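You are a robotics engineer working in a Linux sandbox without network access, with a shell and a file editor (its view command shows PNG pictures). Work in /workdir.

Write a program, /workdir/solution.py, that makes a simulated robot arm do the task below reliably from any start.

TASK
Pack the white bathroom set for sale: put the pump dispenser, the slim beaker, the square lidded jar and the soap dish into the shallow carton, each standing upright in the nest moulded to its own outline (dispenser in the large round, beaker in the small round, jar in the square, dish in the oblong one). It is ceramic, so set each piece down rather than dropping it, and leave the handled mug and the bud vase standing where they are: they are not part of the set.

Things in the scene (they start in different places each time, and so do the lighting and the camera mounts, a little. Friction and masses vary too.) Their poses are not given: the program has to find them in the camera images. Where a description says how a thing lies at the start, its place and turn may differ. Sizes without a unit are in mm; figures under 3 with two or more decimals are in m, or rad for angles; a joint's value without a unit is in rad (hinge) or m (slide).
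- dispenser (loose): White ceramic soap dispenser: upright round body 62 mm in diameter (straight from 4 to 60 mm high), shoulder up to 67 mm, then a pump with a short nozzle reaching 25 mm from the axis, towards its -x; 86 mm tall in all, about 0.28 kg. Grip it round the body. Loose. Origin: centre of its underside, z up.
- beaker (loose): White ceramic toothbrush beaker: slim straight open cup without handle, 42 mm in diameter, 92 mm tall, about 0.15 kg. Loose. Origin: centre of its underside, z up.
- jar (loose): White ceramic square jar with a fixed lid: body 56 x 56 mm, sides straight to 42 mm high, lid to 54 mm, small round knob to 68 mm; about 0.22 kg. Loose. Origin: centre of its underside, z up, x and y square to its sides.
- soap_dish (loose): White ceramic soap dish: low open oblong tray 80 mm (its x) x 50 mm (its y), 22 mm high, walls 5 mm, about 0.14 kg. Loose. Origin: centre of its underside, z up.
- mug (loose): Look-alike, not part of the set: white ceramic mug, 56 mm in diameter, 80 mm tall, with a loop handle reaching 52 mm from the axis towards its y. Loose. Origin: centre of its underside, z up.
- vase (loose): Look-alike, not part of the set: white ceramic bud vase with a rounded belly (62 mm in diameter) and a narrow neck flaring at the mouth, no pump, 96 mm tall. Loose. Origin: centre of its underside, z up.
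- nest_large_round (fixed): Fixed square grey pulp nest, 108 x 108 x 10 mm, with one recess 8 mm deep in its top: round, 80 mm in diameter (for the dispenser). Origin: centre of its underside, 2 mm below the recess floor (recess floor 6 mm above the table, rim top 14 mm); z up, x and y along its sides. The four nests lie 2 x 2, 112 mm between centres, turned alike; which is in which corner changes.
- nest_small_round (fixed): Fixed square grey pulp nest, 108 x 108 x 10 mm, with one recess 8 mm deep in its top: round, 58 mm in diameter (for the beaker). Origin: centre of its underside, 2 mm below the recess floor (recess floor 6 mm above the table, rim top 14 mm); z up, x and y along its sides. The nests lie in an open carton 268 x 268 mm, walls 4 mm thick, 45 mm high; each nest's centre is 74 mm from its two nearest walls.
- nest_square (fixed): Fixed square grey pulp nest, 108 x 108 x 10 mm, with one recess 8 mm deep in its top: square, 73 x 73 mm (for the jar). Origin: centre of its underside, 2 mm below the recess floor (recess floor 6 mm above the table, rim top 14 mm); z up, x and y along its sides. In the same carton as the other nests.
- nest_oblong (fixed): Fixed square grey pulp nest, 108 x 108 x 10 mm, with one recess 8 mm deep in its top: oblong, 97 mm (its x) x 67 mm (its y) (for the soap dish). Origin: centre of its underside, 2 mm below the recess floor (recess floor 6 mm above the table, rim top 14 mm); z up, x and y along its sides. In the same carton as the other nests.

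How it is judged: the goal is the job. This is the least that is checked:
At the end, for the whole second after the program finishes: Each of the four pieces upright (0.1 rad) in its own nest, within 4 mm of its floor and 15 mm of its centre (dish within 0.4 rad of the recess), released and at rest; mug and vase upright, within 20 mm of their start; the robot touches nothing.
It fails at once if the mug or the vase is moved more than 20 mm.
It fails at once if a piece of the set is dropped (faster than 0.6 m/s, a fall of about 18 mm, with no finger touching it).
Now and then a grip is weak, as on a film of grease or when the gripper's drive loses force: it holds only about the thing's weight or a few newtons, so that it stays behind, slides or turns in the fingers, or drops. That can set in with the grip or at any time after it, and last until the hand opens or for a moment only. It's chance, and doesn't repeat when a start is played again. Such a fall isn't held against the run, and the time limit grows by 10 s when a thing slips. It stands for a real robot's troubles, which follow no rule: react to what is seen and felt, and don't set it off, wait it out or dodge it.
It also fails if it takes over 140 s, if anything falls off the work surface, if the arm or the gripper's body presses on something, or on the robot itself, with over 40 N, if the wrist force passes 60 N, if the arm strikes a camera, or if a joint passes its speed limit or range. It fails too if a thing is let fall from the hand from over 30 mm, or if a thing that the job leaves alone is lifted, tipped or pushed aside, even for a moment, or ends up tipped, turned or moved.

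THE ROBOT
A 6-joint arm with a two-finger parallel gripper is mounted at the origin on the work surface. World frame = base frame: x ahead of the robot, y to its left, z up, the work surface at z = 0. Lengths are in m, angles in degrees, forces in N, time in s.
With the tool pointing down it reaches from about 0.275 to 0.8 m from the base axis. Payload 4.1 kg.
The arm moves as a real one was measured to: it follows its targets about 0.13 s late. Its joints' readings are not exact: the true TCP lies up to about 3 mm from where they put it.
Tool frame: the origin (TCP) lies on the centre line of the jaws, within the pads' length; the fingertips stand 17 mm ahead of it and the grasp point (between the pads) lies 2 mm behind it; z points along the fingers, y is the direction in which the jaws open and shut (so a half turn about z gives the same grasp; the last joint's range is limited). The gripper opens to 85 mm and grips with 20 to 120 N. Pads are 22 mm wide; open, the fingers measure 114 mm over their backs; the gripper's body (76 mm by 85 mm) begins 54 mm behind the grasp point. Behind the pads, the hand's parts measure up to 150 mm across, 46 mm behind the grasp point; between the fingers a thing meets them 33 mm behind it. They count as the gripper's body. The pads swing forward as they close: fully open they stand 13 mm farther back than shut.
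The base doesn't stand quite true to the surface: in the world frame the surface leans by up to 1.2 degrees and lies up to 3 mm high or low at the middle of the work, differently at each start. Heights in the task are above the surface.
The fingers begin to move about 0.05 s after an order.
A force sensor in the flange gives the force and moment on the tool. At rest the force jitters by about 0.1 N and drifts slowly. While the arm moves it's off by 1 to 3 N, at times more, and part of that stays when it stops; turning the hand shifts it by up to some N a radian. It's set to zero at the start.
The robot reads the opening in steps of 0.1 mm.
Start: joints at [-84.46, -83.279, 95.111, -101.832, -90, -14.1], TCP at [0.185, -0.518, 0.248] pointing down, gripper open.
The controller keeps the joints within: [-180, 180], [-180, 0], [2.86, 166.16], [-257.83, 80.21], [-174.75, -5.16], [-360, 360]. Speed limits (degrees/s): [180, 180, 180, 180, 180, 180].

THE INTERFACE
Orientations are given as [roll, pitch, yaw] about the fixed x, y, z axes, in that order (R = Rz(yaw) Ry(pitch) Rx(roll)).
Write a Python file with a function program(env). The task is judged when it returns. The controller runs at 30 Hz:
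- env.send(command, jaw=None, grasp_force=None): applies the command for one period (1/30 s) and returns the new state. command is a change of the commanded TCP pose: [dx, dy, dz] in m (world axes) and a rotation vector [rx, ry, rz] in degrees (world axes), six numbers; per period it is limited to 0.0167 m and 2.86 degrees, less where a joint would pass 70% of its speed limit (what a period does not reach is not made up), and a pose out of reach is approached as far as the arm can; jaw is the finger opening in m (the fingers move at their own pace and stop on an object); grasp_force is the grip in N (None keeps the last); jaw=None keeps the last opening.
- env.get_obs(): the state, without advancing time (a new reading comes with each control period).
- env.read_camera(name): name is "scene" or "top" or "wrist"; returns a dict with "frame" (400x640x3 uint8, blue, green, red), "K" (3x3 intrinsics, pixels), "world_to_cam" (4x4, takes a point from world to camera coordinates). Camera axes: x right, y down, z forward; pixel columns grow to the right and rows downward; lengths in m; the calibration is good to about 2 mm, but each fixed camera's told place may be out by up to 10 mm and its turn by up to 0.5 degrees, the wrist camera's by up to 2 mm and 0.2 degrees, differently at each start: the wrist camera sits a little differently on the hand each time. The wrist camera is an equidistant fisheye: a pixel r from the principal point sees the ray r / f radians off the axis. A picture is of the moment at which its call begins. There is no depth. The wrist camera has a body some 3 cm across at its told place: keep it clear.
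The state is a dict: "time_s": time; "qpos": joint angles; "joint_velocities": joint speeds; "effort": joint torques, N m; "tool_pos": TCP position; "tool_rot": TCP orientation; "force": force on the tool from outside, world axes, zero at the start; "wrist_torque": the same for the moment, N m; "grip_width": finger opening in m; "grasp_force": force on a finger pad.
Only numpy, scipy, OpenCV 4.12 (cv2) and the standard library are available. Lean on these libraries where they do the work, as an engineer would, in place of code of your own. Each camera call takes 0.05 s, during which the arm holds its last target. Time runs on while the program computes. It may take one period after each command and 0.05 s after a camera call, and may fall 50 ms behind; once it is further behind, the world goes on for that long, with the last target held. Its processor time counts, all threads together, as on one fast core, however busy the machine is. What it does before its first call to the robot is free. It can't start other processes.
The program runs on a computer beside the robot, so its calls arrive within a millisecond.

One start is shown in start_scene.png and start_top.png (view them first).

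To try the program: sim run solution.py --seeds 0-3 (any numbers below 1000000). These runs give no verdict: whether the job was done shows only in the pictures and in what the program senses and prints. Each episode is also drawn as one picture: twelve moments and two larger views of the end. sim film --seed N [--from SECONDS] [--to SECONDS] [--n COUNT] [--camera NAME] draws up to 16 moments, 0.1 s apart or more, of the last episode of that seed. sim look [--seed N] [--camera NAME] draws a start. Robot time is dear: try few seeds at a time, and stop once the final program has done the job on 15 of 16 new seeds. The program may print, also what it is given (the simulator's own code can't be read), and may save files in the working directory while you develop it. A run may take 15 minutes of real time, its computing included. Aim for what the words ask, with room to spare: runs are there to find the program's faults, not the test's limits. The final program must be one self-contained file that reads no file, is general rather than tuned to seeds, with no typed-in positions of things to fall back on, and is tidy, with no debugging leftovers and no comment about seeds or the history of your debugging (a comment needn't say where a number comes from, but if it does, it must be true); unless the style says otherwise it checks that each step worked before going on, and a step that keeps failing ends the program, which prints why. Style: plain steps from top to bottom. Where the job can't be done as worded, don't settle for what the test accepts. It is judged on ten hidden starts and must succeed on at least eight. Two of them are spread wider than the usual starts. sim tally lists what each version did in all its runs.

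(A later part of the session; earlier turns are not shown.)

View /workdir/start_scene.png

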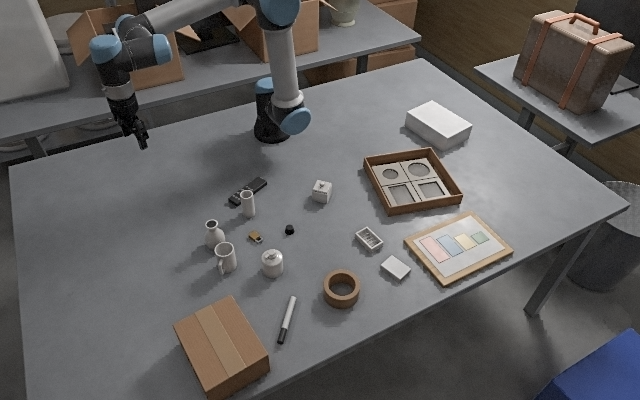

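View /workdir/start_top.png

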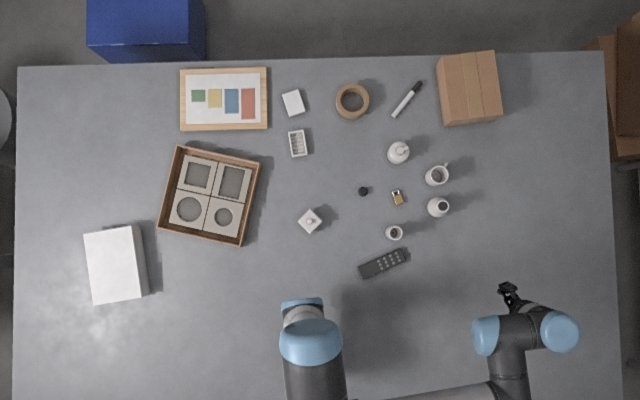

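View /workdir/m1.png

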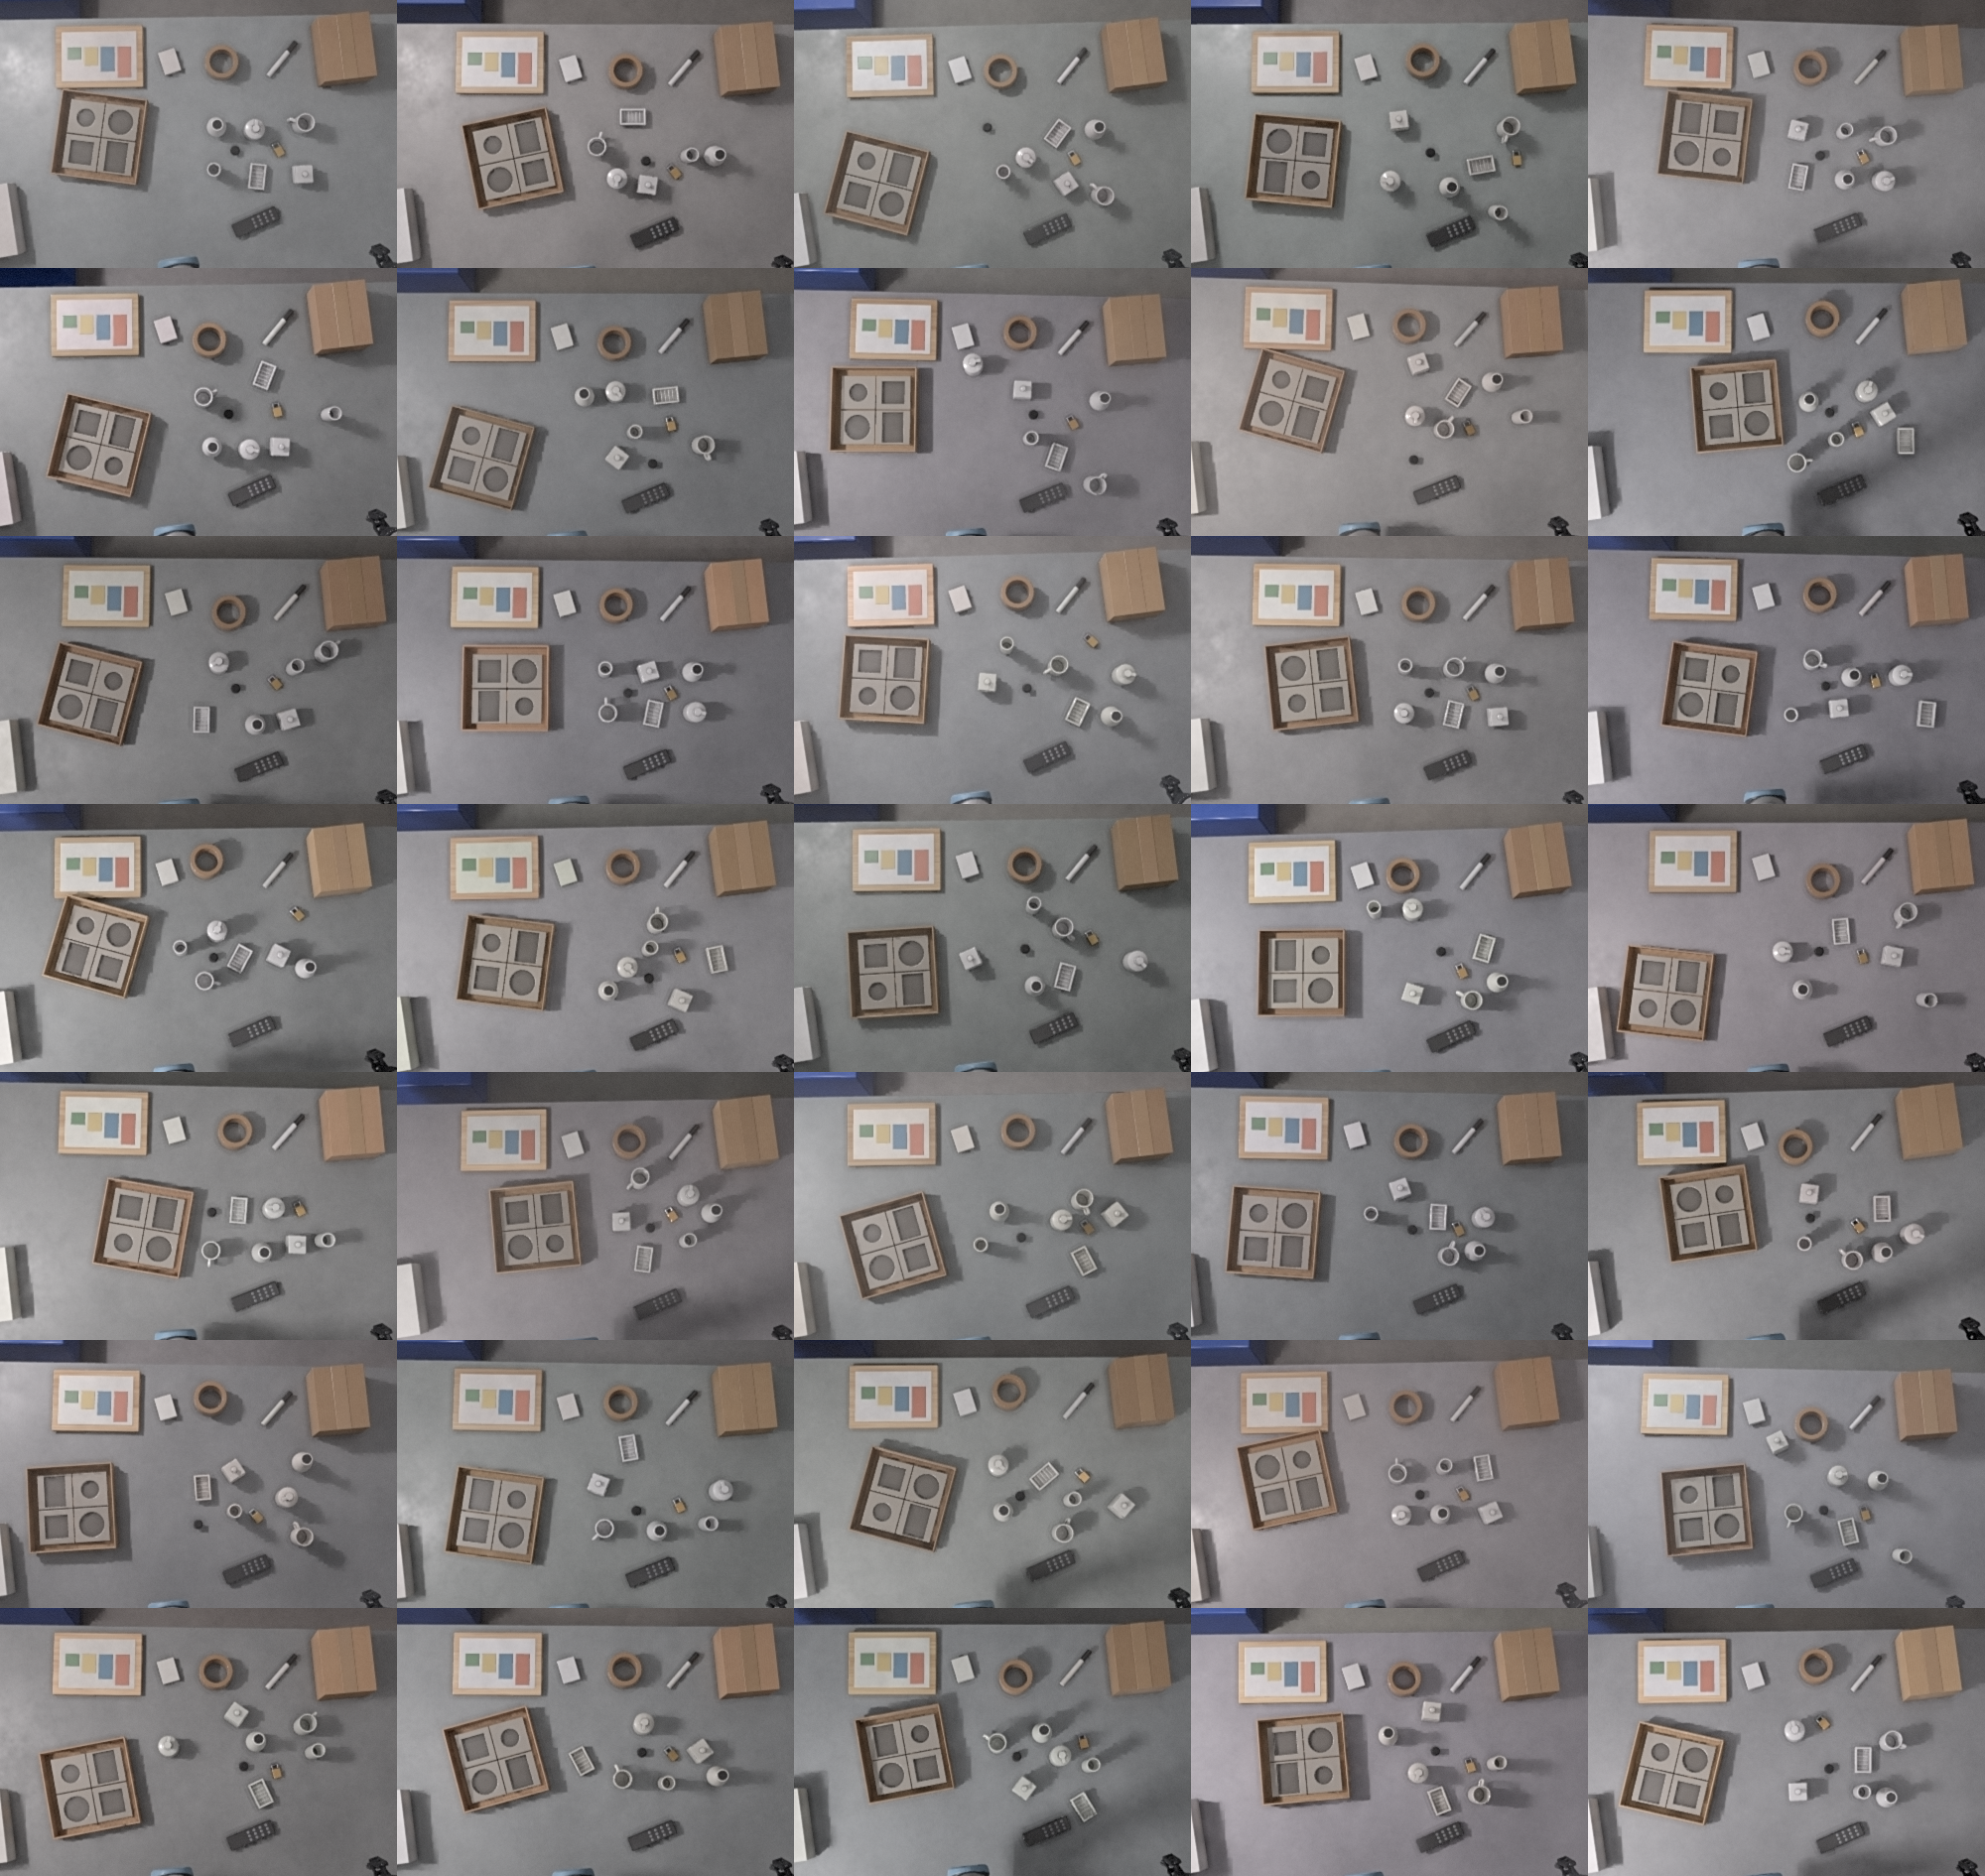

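```bash
cd /workdir; cat > dev/part1.py <<'E'
"""Pack the white bathroom set into its carton.

The overhead camera says roughly where things are. The wrist camera names and measures them by
fitting their known outlines to the edges in its pictures. Each piece is then gripped where the
hand has most room, carried low and set down by feel.

Poses are 4 x 4 matrices in the table's frame, which is measured during the first look round.
Shapes are written in mm, all else is in m, degrees, N and s.
"""
import itertools
from dataclasses import dataclass, field, replace

import cv2
import numpy as np
from scipy import ndimage
from scipy.optimize import least_squares, linear_sum_assignment
from scipy.spatial import cKDTree
from scipy.spatial.transform import Rotation

cv2.setNumThreads(1)
MM = 0.001


class Failure(Exception):
    """A step that cannot be done; the text says why."""


# ---------------------------------------------------------------- geometry

def pose(x=0.0, y=0.0, z=0.0, yaw=0.0, pitch=0.0, roll=0.0):
    matrix = np.eye(4)
    matrix[:3, :3] = Rotation.from_euler("xyz", [roll, pitch, yaw], degrees=True).as_matrix()
    matrix[:3, 3] = x, y, z
    return matrix


def hand_down(x, y, z, yaw):
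    return pose(x, y, z, yaw, roll=180)


def apply(matrix, points):
    return points @ matrix[:3, :3].T + matrix[:3, 3]


def yaw_of(matrix):
    return np.degrees(np.arctan2(matrix[1, 0], matrix[0, 0]))


def tilt_of(matrix):
    return np.degrees(np.arccos(np.clip(matrix[2, 2], -1, 1)))


def wrap(angle):
    return (angle + 180) % 360 - 180


def nudged(matrix, step):
    """The pose shifted by step[:3] (mm) and turned about its origin by step[3:] (degrees)."""
    moved = matrix.copy()
    moved[:3, :3] = Rotation.from_rotvec(step[3:], degrees=True).as_matrix() @ matrix[:3, :3]
    moved[:3, 3] += np.asarray(step[:3]) * MM
    return moved


def circle(radius, z):
    angle = np.linspace(0, 2 * np.pi, 32, endpoint=False)
    return np.c_[radius * np.cos(angle), radius * np.sin(angle), np.full(32, z)] * MM


def rectangle(length, width, z):
    corners = np.array([[1, -1], [1, 1], [-1, 1], [-1, -1]]) * [length / 2, width / 2]
    return np.c_[corners, np.full(4, z)] * MM


def along(loop, spacing):
    """Evenly spaced points on a closed loop, and the loop's direction at each."""
    sides = np.roll(loop, -1, axis=0) - loop
    lengths = np.linalg.norm(sides, axis=1) + 1e-9
    ends = np.cumsum(lengths)
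    count = max(8, round(ends[-1] / spacing))
    distance = (np.arange(count) + 0.5) * ends[-1] / count
    side = np.searchsorted(ends, distance)
    direction = sides[side] / lengths[side, None]
    return loop[side] + direction * (distance - ends[side] + lengths[side])[:, None], direction


# ---------------------------------------------------------------- shapes

@dataclass
class Shape:
    body: list      # level sections of the convex main body, from the bottom up
    rims: list      # edges seen from above, each running with its brighter side on the left
    symmetry: int   # turn after which it looks the same; 0 if it is round
    extras: list = field(default_factory=list)  # sections of what stands out of the body


SHAPES = {
    "dispenser": Shape([circle(28, 0), circle(31, 4), circle(31, 60), circle(22, 67)],
                       [circle(31, 60), circle(10, 86)], 0, [circle(25, 80), circle(25, 86)]),
    "beaker": Shape([circle(21, 0), circle(21, 92)], [circle(21, 92), circle(17.5, 92)[::-1]], 0),
    "jar": Shape([rectangle(56, 56, 0), rectangle(56, 56, 44), rectangle(53, 53, 54)],
                 [rectangle(53, 53, 54), circle(7, 66)], 90, [circle(8, 68)]),
    "dish": Shape([rectangle(80, 50, 0), rectangle(80, 50, 22)],
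                  [rectangle(80, 50, 22), rectangle(70, 40, 22)[::-1]], 180),
    "mug": Shape([circle(28, 0), circle(28, 80)], [circle(28, 80), circle(24, 80)[::-1]], 0),
    "vase": Shape([circle(20, 0), circle(28, 12), circle(31, 28), circle(28, 44), circle(18, 60)],
                  [circle(18, 96), circle(14.5, 96)[::-1]], 0, [circle(18, 84), circle(18, 96)]),
}
SET = ("dish", "jar", "dispenser", "beaker")

WALL_TOP, NEST_TOP, NEST_FLOOR = 0.045, 0.014, 0.006
NEST_CENTRES = rectangle(112, 112, 0)
CARTON = Shape([], [rectangle(268, 268, 45), rectangle(260, 260, 45)[::-1]]
               + [rectangle(108, 108, 14) + centre for centre in NEST_CENTRES], 90)
RECESSES = {"dish": Shape([], [rectangle(97, 67, 14)[::-1]], 180),
            "jar": Shape([], [rectangle(73, 73, 14)[::-1]], 90),
            "dispenser": Shape([], [circle(40, 14)[::-1]], 0),
            "beaker": Shape([], [circle(29, 14)[::-1]], 0)}


@dataclass
class Thing:
    shape: Shape
    pose: np.ndarray

    @property
    def xy(self):
        return self.pose[:2, 3]


def finger_lead(width):
    """How far the fingertips stand ahead of the TCP: the pads swing forward as they close."""
    return np.sqrt(0.0575 ** 2 - (width / 2 - 0.0057) ** 2) - 0.040


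HAND_SKIN = 0.007  # the hand is modelled as balls of this radius


def finger_points(width):
    """Ball centres of both fingers and their links, in the tool frame."""
    half, tip = width / 2 / MM, finger_lead(width) / MM
    heel, knuckle = (half + 7, tip - 37), (half + 26, tip - 51)
    links = [((half + 7, tip - 6), heel, 5), (heel, knuckle, 7), (knuckle, (65, -80), 7),
             ((half + 7, tip - 44), (13, -84), 13)]
    points = [(x, side * y, z) for start, end, half_x in links for y, z in np.linspace(start, end, 8)
              for x in (-half_x, 0, half_x) for side in (-1, 1)]
    return np.array(points) * MM


# ---------------------------------------------------------------- seeing

class View:
    """One picture, with the way from the table's frame to its pixels."""

    def __init__(self, shot, to_camera, fisheye):
        self.frame, self.K, self.to_camera, self.fisheye = shot["frame"], shot["K"], to_camera, fisheye
        grey = cv2.GaussianBlur(cv2.cvtColor(self.frame, cv2.COLOR_BGR2GRAY).astype(np.float32), (0, 0), 0.9)
        self.gradient = np.dstack([cv2.Sobel(grey, -1, 1, 0), cv2.Sobel(grey, -1, 0, 1)]) / 8
        self.free = np.ones(grey.shape, np.uint8)

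    @property
    def eye(self):
        return np.linalg.inv(self.to_camera)[:3, 3]

    def pixels(self, in_camera):
        xy, z = in_camera[..., :2], in_camera[..., 2:]
        if self.fisheye:
            off_axis = np.hypot(xy[..., :1], xy[..., 1:]) + 1e-9
            return self.K[:2, 2] + self.K[0, 0] * xy * np.arctan2(off_axis, z) / off_axis
        return self.K[:2, 2] + self.K[0, 0] * xy / z

    def project(self, points):
        return self.pixels(apply(self.to_camera, points))

    def mask_hand(self, tool, width):
        points = apply(tool, finger_points(width))
        radii = self.K[0, 0] * HAND_SKIN / np.linalg.norm(points - self.eye, axis=1)
        for centre, radius in zip(self.project(points), radii):
            cv2.circle(self.free, (int(centre[0]), int(centre[1])), int(radius) + 6, 0, -1)
        self.free[int(0.8 * len(self.free)):] = 0  # the palm
        self.gradient *= self.free[..., None]

    def shows(self, pixels):
        return sample(self.free, pixels[None])[0] > 0

    def outline(self, thing):
        """The thing's visible edges: points in its own frame, pixels, normals, known polarity."""
        eye = apply(np.linalg.inv(thing.pose), self.eye)
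        loops = [(rim, True) for rim in thing.shape.rims if eye[2] > rim[0, 2] + 0.03]
        if thing.shape.body:
            corners = np.vstack(thing.shape.body)
            hull = cv2.convexHull(self.project(apply(thing.pose, corners)).astype(np.float32), returnPoints=False)
            loops.append((corners[hull[:, 0]], False))
        parts = [along(loop, 0.005) for loop, _ in loops]
        points, directions = (np.vstack(part) for part in zip(*parts))
        polar = np.concatenate([np.full(len(part[0]), known) for part, (_, known) in zip(parts, loops)])
        pixels = self.project(apply(thing.pose, points))
        tangent = self.project(apply(thing.pose, points + directions * MM)) - pixels
        normals = tangent[:, ::-1] * [1, -1] / (np.linalg.norm(tangent, axis=1, keepdims=True) + 1e-9)
        keep = self.shows(pixels)
        return points[keep], pixels[keep], normals[keep], polar[keep]

    def edge_strength(self, pixels, normals, polar):
        """Brightness step across the normals at pixels (rows x points x 2), less that along them."""
        gradient = sample(self.gradient, pixels)
        across = gradient[..., 0] * normals[:, 0] + gradient[..., 1] * normals[:, 1]
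        lengthwise = gradient[..., 0] * normals[:, 1] - gradient[..., 1] * normals[:, 0]
        return np.maximum(np.where(polar, across, np.abs(across)) - np.abs(lengthwise), 0)


def sample(image, pixels):
    return cv2.remap(image, pixels.astype(np.float32), None, cv2.INTER_LINEAR)


def agreement(thing, views, shifts=np.zeros((1, 3))):
    """The share of the thing's outline that lies on edges in the views, for each shift of it."""
    total, count = np.zeros(len(shifts)), 0
    for view in views:
        points, _, normals, polar = view.outline(thing)
        if len(points):
            pixels = view.project(apply(thing.pose, points) + shifts[:, None])
            total += np.tanh(view.edge_strength(pixels, normals, polar) / 4).sum(axis=1)
            count += len(points)
    return total / max(count, 40)


def search(shape, poses, views, reach, step=0.002):
    """The best match among the given poses, each shifted over the table by up to reach."""
    ticks = np.arange(-reach, reach + step / 2, step)
    shifts = np.array([(x, y, 0) for x in ticks for y in ticks])
    scores = np.array([agreement(Thing(shape, start), views, shifts) for start in poses])
    which, shift = np.unravel_index(scores.argmax(), scores.shape)
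    return Thing(shape, pose(*shifts[shift]) @ poses[which])


def turns(shape, x, y, z=0.0):
    return [pose(x, y, z, yaw) for yaw in range(0, max(shape.symmetry, 1), 9)]


def find_edges(thing, view, reach):
    """Outline points, the edge found within reach pixels of each, and its weighted normal."""
    points, pixels, normals, polar = view.outline(thing)
    if not len(points):
        return points, pixels, normals
    offsets = np.arange(-reach, reach + 0.1, 0.25)
    strength = view.edge_strength(pixels + offsets[:, None, None] * normals, normals, polar)
    peaks = np.zeros_like(strength)
    peaks[1:-1] = strength[1:-1] * ((strength[1:-1] >= strength[:-2]) & (strength[1:-1] >= strength[2:]))
    best = (np.sqrt(peaks) * np.exp(-(offsets[:, None] / reach) ** 2)).argmax(axis=0)
    weight = np.tanh(peaks[best, np.arange(len(points))] / 6) * np.where(polar, 1, 0.6)
    return points, pixels + offsets[best, None] * normals, normals * weight[:, None]


def edge_errors(view, to_camera, edges):
    points, found, normals = edges
    return ((view.pixels(apply(to_camera, points)) - found) * normals).sum(axis=1)


FLAT, FREE = [0, 1, 5], [0, 1, 2, 3, 4, 5]  # which of x, y, z and the three turns a fit may change


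def refine(thing, views, freedoms=FLAT, reaches=(5, 3, 2)):
    """The thing with its outline pulled onto the nearest edges in the views."""
    for reach in reaches:
        edges = [find_edges(thing, view, reach) for view in views]

        def moved(values):
            step = np.zeros(6)
            step[freedoms] = values
            return nudged(thing.pose, step)

        def errors(values):
            at = moved(values)
            return np.concatenate([edge_errors(view, view.to_camera @ at, found)
                                   for view, found in zip(views, edges)] + [values / 10])

        fit = least_squares(errors, np.zeros(len(freedoms)), loss="soft_l1", f_scale=0.4, max_nfev=6)
        thing = replace(thing, pose=moved(fit.x))
    return thing


def nearest(views, xy, count):
    return sorted(views, key=lambda view: np.linalg.norm(view.eye[:2] - xy))[:count]


def calibrate(things, views):
    """Fit the things' places, the table's height and lean and the wrist camera's seat together.

    Updates things and views; returns the corrections to the camera and to the table's frame.
    """
    centre = pose(*np.mean([thing.xy for thing in things], axis=0))
    spread = np.r_[2, 2, 1, 0.2, 0.2, 0.2, 10, 2, 2, np.full(3 * len(things), 20)]
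    camera, table = np.eye(4), np.eye(4)
    for reach in (4, 3, 2):
        pairs = [(index, view, find_edges(thing, view, reach))
                 for index, thing in enumerate(things) for view in nearest(views, thing.xy, 5)]

        def unpack(values):
            lean = centre @ nudged(np.eye(4), np.r_[0, 0, values[6:9], 0]) @ np.linalg.inv(centre)
            places = [nudged(thing.pose, [x, y, 0, 0, 0, yaw])
                      for thing, (x, y, yaw) in zip(things, values[9:].reshape(-1, 3))]
            return nudged(np.eye(4), values[:6]), lean, places

        def errors(values):
            seat, lean, places = unpack(values)
            return np.concatenate([edge_errors(view, seat @ view.to_camera @ lean @ places[index], edges)
                                   for index, view, edges in pairs] + [3 * values / spread])

        fit = least_squares(errors, np.zeros(len(spread)), loss="soft_l1", f_scale=0.5, max_nfev=5)
        seat, lean, places = unpack(fit.x)
        camera, table = seat @ camera, table @ lean
        for thing, place in zip(things, places):
            thing.pose = place
        for view in views:
            view.to_camera = seat @ view.to_camera @ lean
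    return camera, table


# ---------------------------------------------------------------- the overhead picture

CELL = 0.003
MAP = np.stack(np.meshgrid(np.arange(-0.1, 0.95, CELL), np.arange(-0.85, 0.85, CELL), indexing="ij"), axis=-1)
NEAREST_REACH, FARTHEST_REACH = 0.28, 0.79


def plan_view(top, height):
    """The overhead picture laid out on MAP for things of this height: lightness, colourfulness, warmth."""
    points = np.dstack([MAP, np.full(MAP.shape[:2], height)])
    lab = cv2.cvtColor(sample(top.frame, top.project(points)), cv2.COLOR_BGR2LAB)
    ground = cv2.medianBlur(lab, 91).astype(np.float32)
    tint = lab[..., 1:] - np.median(lab[..., 1:].reshape(-1, 2), axis=0).astype(np.float32)
    return lab[..., 0] / (ground[..., 0] + 1), np.linalg.norm(tint, axis=2), tint @ np.float32([0.5, 0.87])


def spot_carton(top):
    """Rough pose of the carton: a square band of brown round a grey middle."""
    brown = np.clip((plan_view(top, 0.025)[2] - 5) / 5, 0, 1).astype(np.float32)
    grid = np.stack(np.meshgrid(*[np.arange(-66, 67) * CELL] * 2, indexing="ij"), axis=-1)
    best = (0.0, None)
    for yaw in range(-45, 45, 3):
        size = np.abs(grid @ pose(yaw=yaw)[:2, :2]).max(axis=2)
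        band, middle = (size > 0.115) & (size < 0.134), size < 0.105
        score = cv2.filter2D(brown, -1, (band / band.sum() - middle / middle.sum()).astype(np.float32))
        if score.max() > best[0]:
            best = (score.max(), pose(*MAP.reshape(-1, 2)[score.argmax()], 0, yaw))
    if best[0] < 0.4:
        raise Failure("the overhead camera does not show the carton")
    return best[1]


def outside(carton_pose, xy, margin):
    """Whether points lie more than margin outside the carton's walls."""
    return np.abs((xy - carton_pose[:2, 3]) @ carton_pose[:2, :2]).max(axis=-1) > 0.134 + margin


def spot_white_things(top, carton_pose):
    """Places of white things of about a piece's size within reach, the likeliest first."""
    lightness, colour, _ = plan_view(top, 0.055)
    white = ((lightness > 1.13) & (colour < 9) & outside(carton_pose, MAP, 0.005)).astype(np.uint8)
    solid = ndimage.binary_fill_holes(cv2.morphologyEx(white, cv2.MORPH_CLOSE, np.ones((3, 3), np.uint8)))
    depth = ndimage.gaussian_filter(ndimage.distance_transform_edt(solid) * CELL, 1)
    return white, depth
E
cat > dev/t_top.py <<'E'
import sys; sys.path.insert(0,'dev')
from part1 import *
import pickle,time
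D=pickle.load(open('dev/data/a11.pkl','rb'))[0]
c=D[0][1]; O=[]
for i in [0,1,2,6,10,11,14,20,21,23,33,34,35,36,38,42]:
    s=dict(c); s['frame']=cv2.imread(f'dev/tops/t{i}.png')
    top=View(s,c['world_to_cam'],False)
    t=time.time(); cp=spot_carton(top); t1=time.time()
    w,d=spot_white_things(top,cp)
    L,C,W=plan_view(top,0.055)
    im=np.dstack([np.clip((L-0.5)*200,0,255)]*3).astype(np.uint8); im[w>0,2]=255
    q=((apply(cp,rectangle(268,268,0))[:,:2]-MAP[0,0])/CELL)[:,::-1].astype(np.int32); cv2.polylines(im,[q],True,(0,255,0))
    O.append(im[::-1,::-1][20:280,80:500]); print(i,t1-t)
cv2.imwrite('v.png',np.vstack([np.hstack(O[i:i+4]) for i in range(0,16,4)]))
E
python3 dev/t_top.py | tail -2
```

View /workdir/v.png

```text
38 0.30138468742370605
42 0.300762414932251
```

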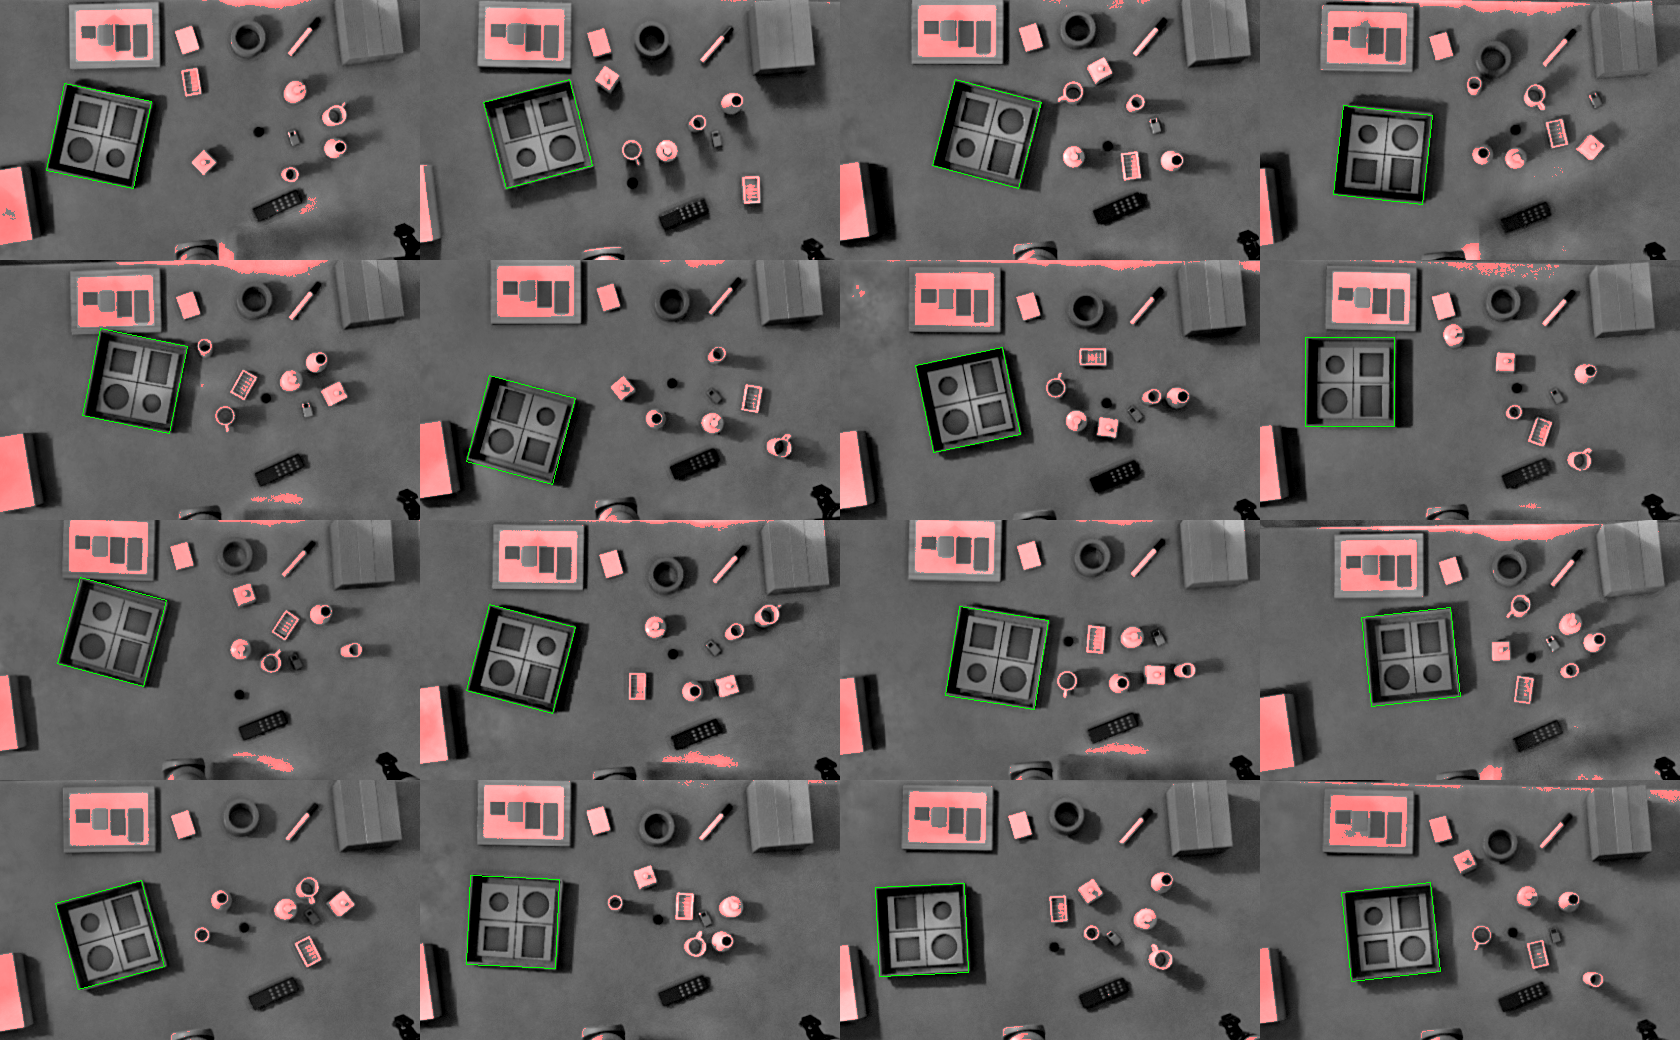

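```bash
cd /workdir; python3 - <<'E'
s=open('dev/part1.py').read()
i=s.index('def spot_white_things')
s=s[:i]+'''def spot_white_things(top, carton_pose):
    """Places within reach of white things of about a piece's size, the whitest first."""
    lightness, colour, _ = plan_view(top, 0.055)
    white = ((lightness > 1.13) & (colour < 11) & outside(carton_pose, MAP, 0.005)).astype(np.uint8)
    solid = np.zeros_like(white)
    for contour in cv2.findContours(white, cv2.RETR_EXTERNAL, cv2.CHAIN_APPROX_SIMPLE)[0]:
        single = cv2.minEnclosingCircle(contour)[1] * CELL < 0.052
        if cv2.contourArea(contour) * CELL ** 2 < 0.014:
            cv2.fillPoly(solid, [cv2.convexHull(contour) if single else contour], 1)
    depth = ndimage.gaussian_filter(ndimage.distance_transform_edt(solid) * CELL, 2)
    distance = np.linalg.norm(MAP, axis=2)
    peaks = ((depth == ndimage.maximum_filter(depth, 21)) & (depth > 0.011)
             & (distance > NEAREST_REACH) & (distance < FARTHEST_REACH))
    whiteness = ndimage.gaussian_filter(np.maximum(lightness - 1, 0), 6)
    spots = []
    for xy in MAP[peaks][np.argsort(-whiteness[peaks])]:
        if all(np.linalg.norm(xy - other) > 0.04 for other in spots):
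            spots.append(xy)
    return spots[:12]
'''
open('dev/part1.py','w').write(s)
E
cat > dev/t_top.py <<'E'
import sys; sys.path.insert(0,'dev')
from part1 import *
import pickle,time
D=pickle.load(open('dev/data/a11.pkl','rb'))[0]
c=D[0][1]; O=[]
for i in range(48):
    s=dict(c); s['frame']=cv2.imread(f'dev/tops/t{i}.png')
    top=View(s,c['world_to_cam'],False)
    cp=spot_carton(top)
    sp=spot_white_things(top,cp); im=s['frame'].copy()
    for p in sp: cv2.circle(im,top.project(np.r_[p,0.055]).astype(int),3,(0,0,255),-1)
    cv2.polylines(im,[top.project(apply(cp,rectangle(268,268,25))).astype(np.int32)],True,(0,255,0))
    O.append(im[70:300,150:490]); print(len(sp),end=' ')
cv2.imwrite('v.png',np.vstack([np.hstack(O[i:i+6]) for i in range(0,48,6)]))
E
python3 dev/t_top.py
cat > dev/t_w.py <<'E'
import sys; sys.path.insert(0,'dev')
from part1 import *
import pickle,time
np.set_printoptions(precision=3,suppress=True,linewidth=150)
D=pickle.load(open('dev/data/a11.pkl','rb'))[0]
top=View(D[0][1],D[0][1]['world_to_cam'],False)
V=[]
for n,c,o in D[3:]:
    v=View(c,c['world_to_cam'],True); r=o['tool_rot']; v.mask_hand(pose(*o['tool_pos'],r[2],r[1],r[0]),o['grip_width']); V.append(v)
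cp=spot_carton(top); sp=spot_white_things(top,cp)
T=[];S=[]
t=time.time()
for xy in sp:
    vs=nearest(V,xy,2)
    r=[refine(search(sh,turns(sh,*xy),vs,0.03,0.003),vs) for sh in SHAPES.values()]
    T.append(r);S.append([agreement(x,vs)[0] for x in r]); print(xy,np.array(S[-1]))
print(time.time()-t)
a,b=linear_sum_assignment(-np.array(S)); th={list(SHAPES)[j]:T[i][j] for i,j in zip(a,b)}
vs=nearest(V,cp[:2,3],2)
car=refine(search(CARTON,[cp@pose(yaw=y) for y in range(-6,7,2)],vs,0.03,0.003),vs); print(agreement(car,vs),time.time()-t)
all_=list(th.values())+[car]
cam,tab=calibrate(all_,V);print(time.time()-t); print(cam[:3,3]*1000,Rotation.from_matrix(cam[:3,:3]).as_rotvec(degrees=True),tab)
for k,x in th.items():
    print(k,x.xy,agreement(x,nearest(V,x.xy,2)),'free z',refine(x,nearest(V,x.xy,4),[0,1,2,5]).pose[2,3]*1000,[ (refine(x,[v]).xy-x.xy)*1000 for v in nearest(V,x.xy,3)])
for c in NEST_CENTRES:
    print([agreement(Thing(RECESSES[k],car.pose@pose(*c,y)),vs)[0].round(2) for k in SET for y in (0,90)])
O=[]
for v in [V[i] for i in (0,3,7,9)]:
    im=v.frame.copy(); im[v.free==0,0]=120; im=cv2.resize(im,None,fx=1.6,fy=1.6,interpolation=cv2.INTER_CUBIC)
    for x in all_:
        for p in v.outline(x)[1]: cv2.circle(im,np.round((p+.5)*1.6-.5).astype(int),1,(0,0,255),-1)
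    O.append(im)
cv2.imwrite('v1.png',np.vstack([np.hstack(O[:2]),np.hstack(O[2:])]))
E
OMP_NUM_THREADS=1 python3 dev/t_w.py
```

View /workdir/v.png

View /workdir/v1.png

```text
9 9 7 11 9 8 8 10 12 7 8 7 9 7 7 8 7 9 7 8 7 8 9 10 8 9 7 11 10 7 7 7 9 9 8 7 7 9 8 7 9 10 9 7 7 8 7 8 [ 0.401 -0.265] [0.792 0.328 0.371 0.283 0.456 0.341]
[0.776 0.044] [0.461 0.328 0.621 0.616 0.36  0.519]
[0.503 0.002] [0.382 0.302 0.644 0.322 0.292 0.346]
[ 0.413 -0.091] [0.398 0.356 0.329 0.295 0.346 0.656]
[ 0.473 -0.385] [0.302 0.374 0.409 0.906 0.29  0.366]
[ 0.329 -0.472] [0.748 0.517 0.478 0.36  0.823 0.593]
[ 0.605 -0.283] [0.319 0.894 0.29  0.313 0.341 0.355]
2.779322624206543
[0.424] 3.1552112102508545
3.6817870140075684
[-0.516  0.726  2.104] [-0.129  0.237 -0.191] [[ 1.     0.    -0.007  0.   ]
 [ 0.     1.     0.007 -0.   ]
 [ 0.007 -0.007  1.    -0.006]
 [ 0.     0.     0.     1.   ]]
dispenser [ 0.412 -0.27 ] [0.821] free z 0.2946274167588554 [array([-0.026,  0.327]), array([0.129, 0.019]), array([-0.795, -0.088])]
jar [0.517 0.002] [0.788] free z -2.1772297194803967 [array([-0.192,  0.075]), array([-0.372, -0.334]), array([ 0.813, -0.154])]
vase [ 0.425 -0.099] [0.783] free z 0.9509982381988923 [array([-0.044,  0.175]), array([ 0.101, -0.015]), array([-0.102, -0.431])]
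dish [ 0.488 -0.396] [0.922] free z 0.24243548326503486 [array([0.044, 0.204]), array([-0.099, -0.18 ]), array([-0.069, -0.032])]
mug [ 0.339 -0.47 ] [0.831] free z -0.2626769585699838 [array([ 0.009, -0.006]), array([2.039, 0.794]), array([0.016, 0.104])]
beaker [ 0.616 -0.28 ] [0.904] free z 0.1250283386885045 [array([0.028, 0.199]), array([-0.157, -0.148]), array([0., 0.])]
[np.float64(0.02), np.float64(0.03), np.float64(0.01), np.float64(0.01), np.float64(0.01), np.float64(0.01), np.float64(1.0), np.float64(1.0)]
[np.float64(0.99), np.float64(0.01), np.float64(0.16), np.float64(0.19), np.float64(0.12), np.float64(0.13), np.float64(0.0), np.float64(0.0)]
[np.float64(0.09), np.float64(0.11), np.float64(0.43), np.float64(0.41), np.float64(1.0), np.float64(1.0), np.float64(0.0), np.float64(0.0)]
[np.float64(0.23), np.float64(0.22), np.float64(0.98), np.float64(0.97), np.float64(0.49), np.float64(0.5), np.float64(0.0), np.float64(0.0)]
```

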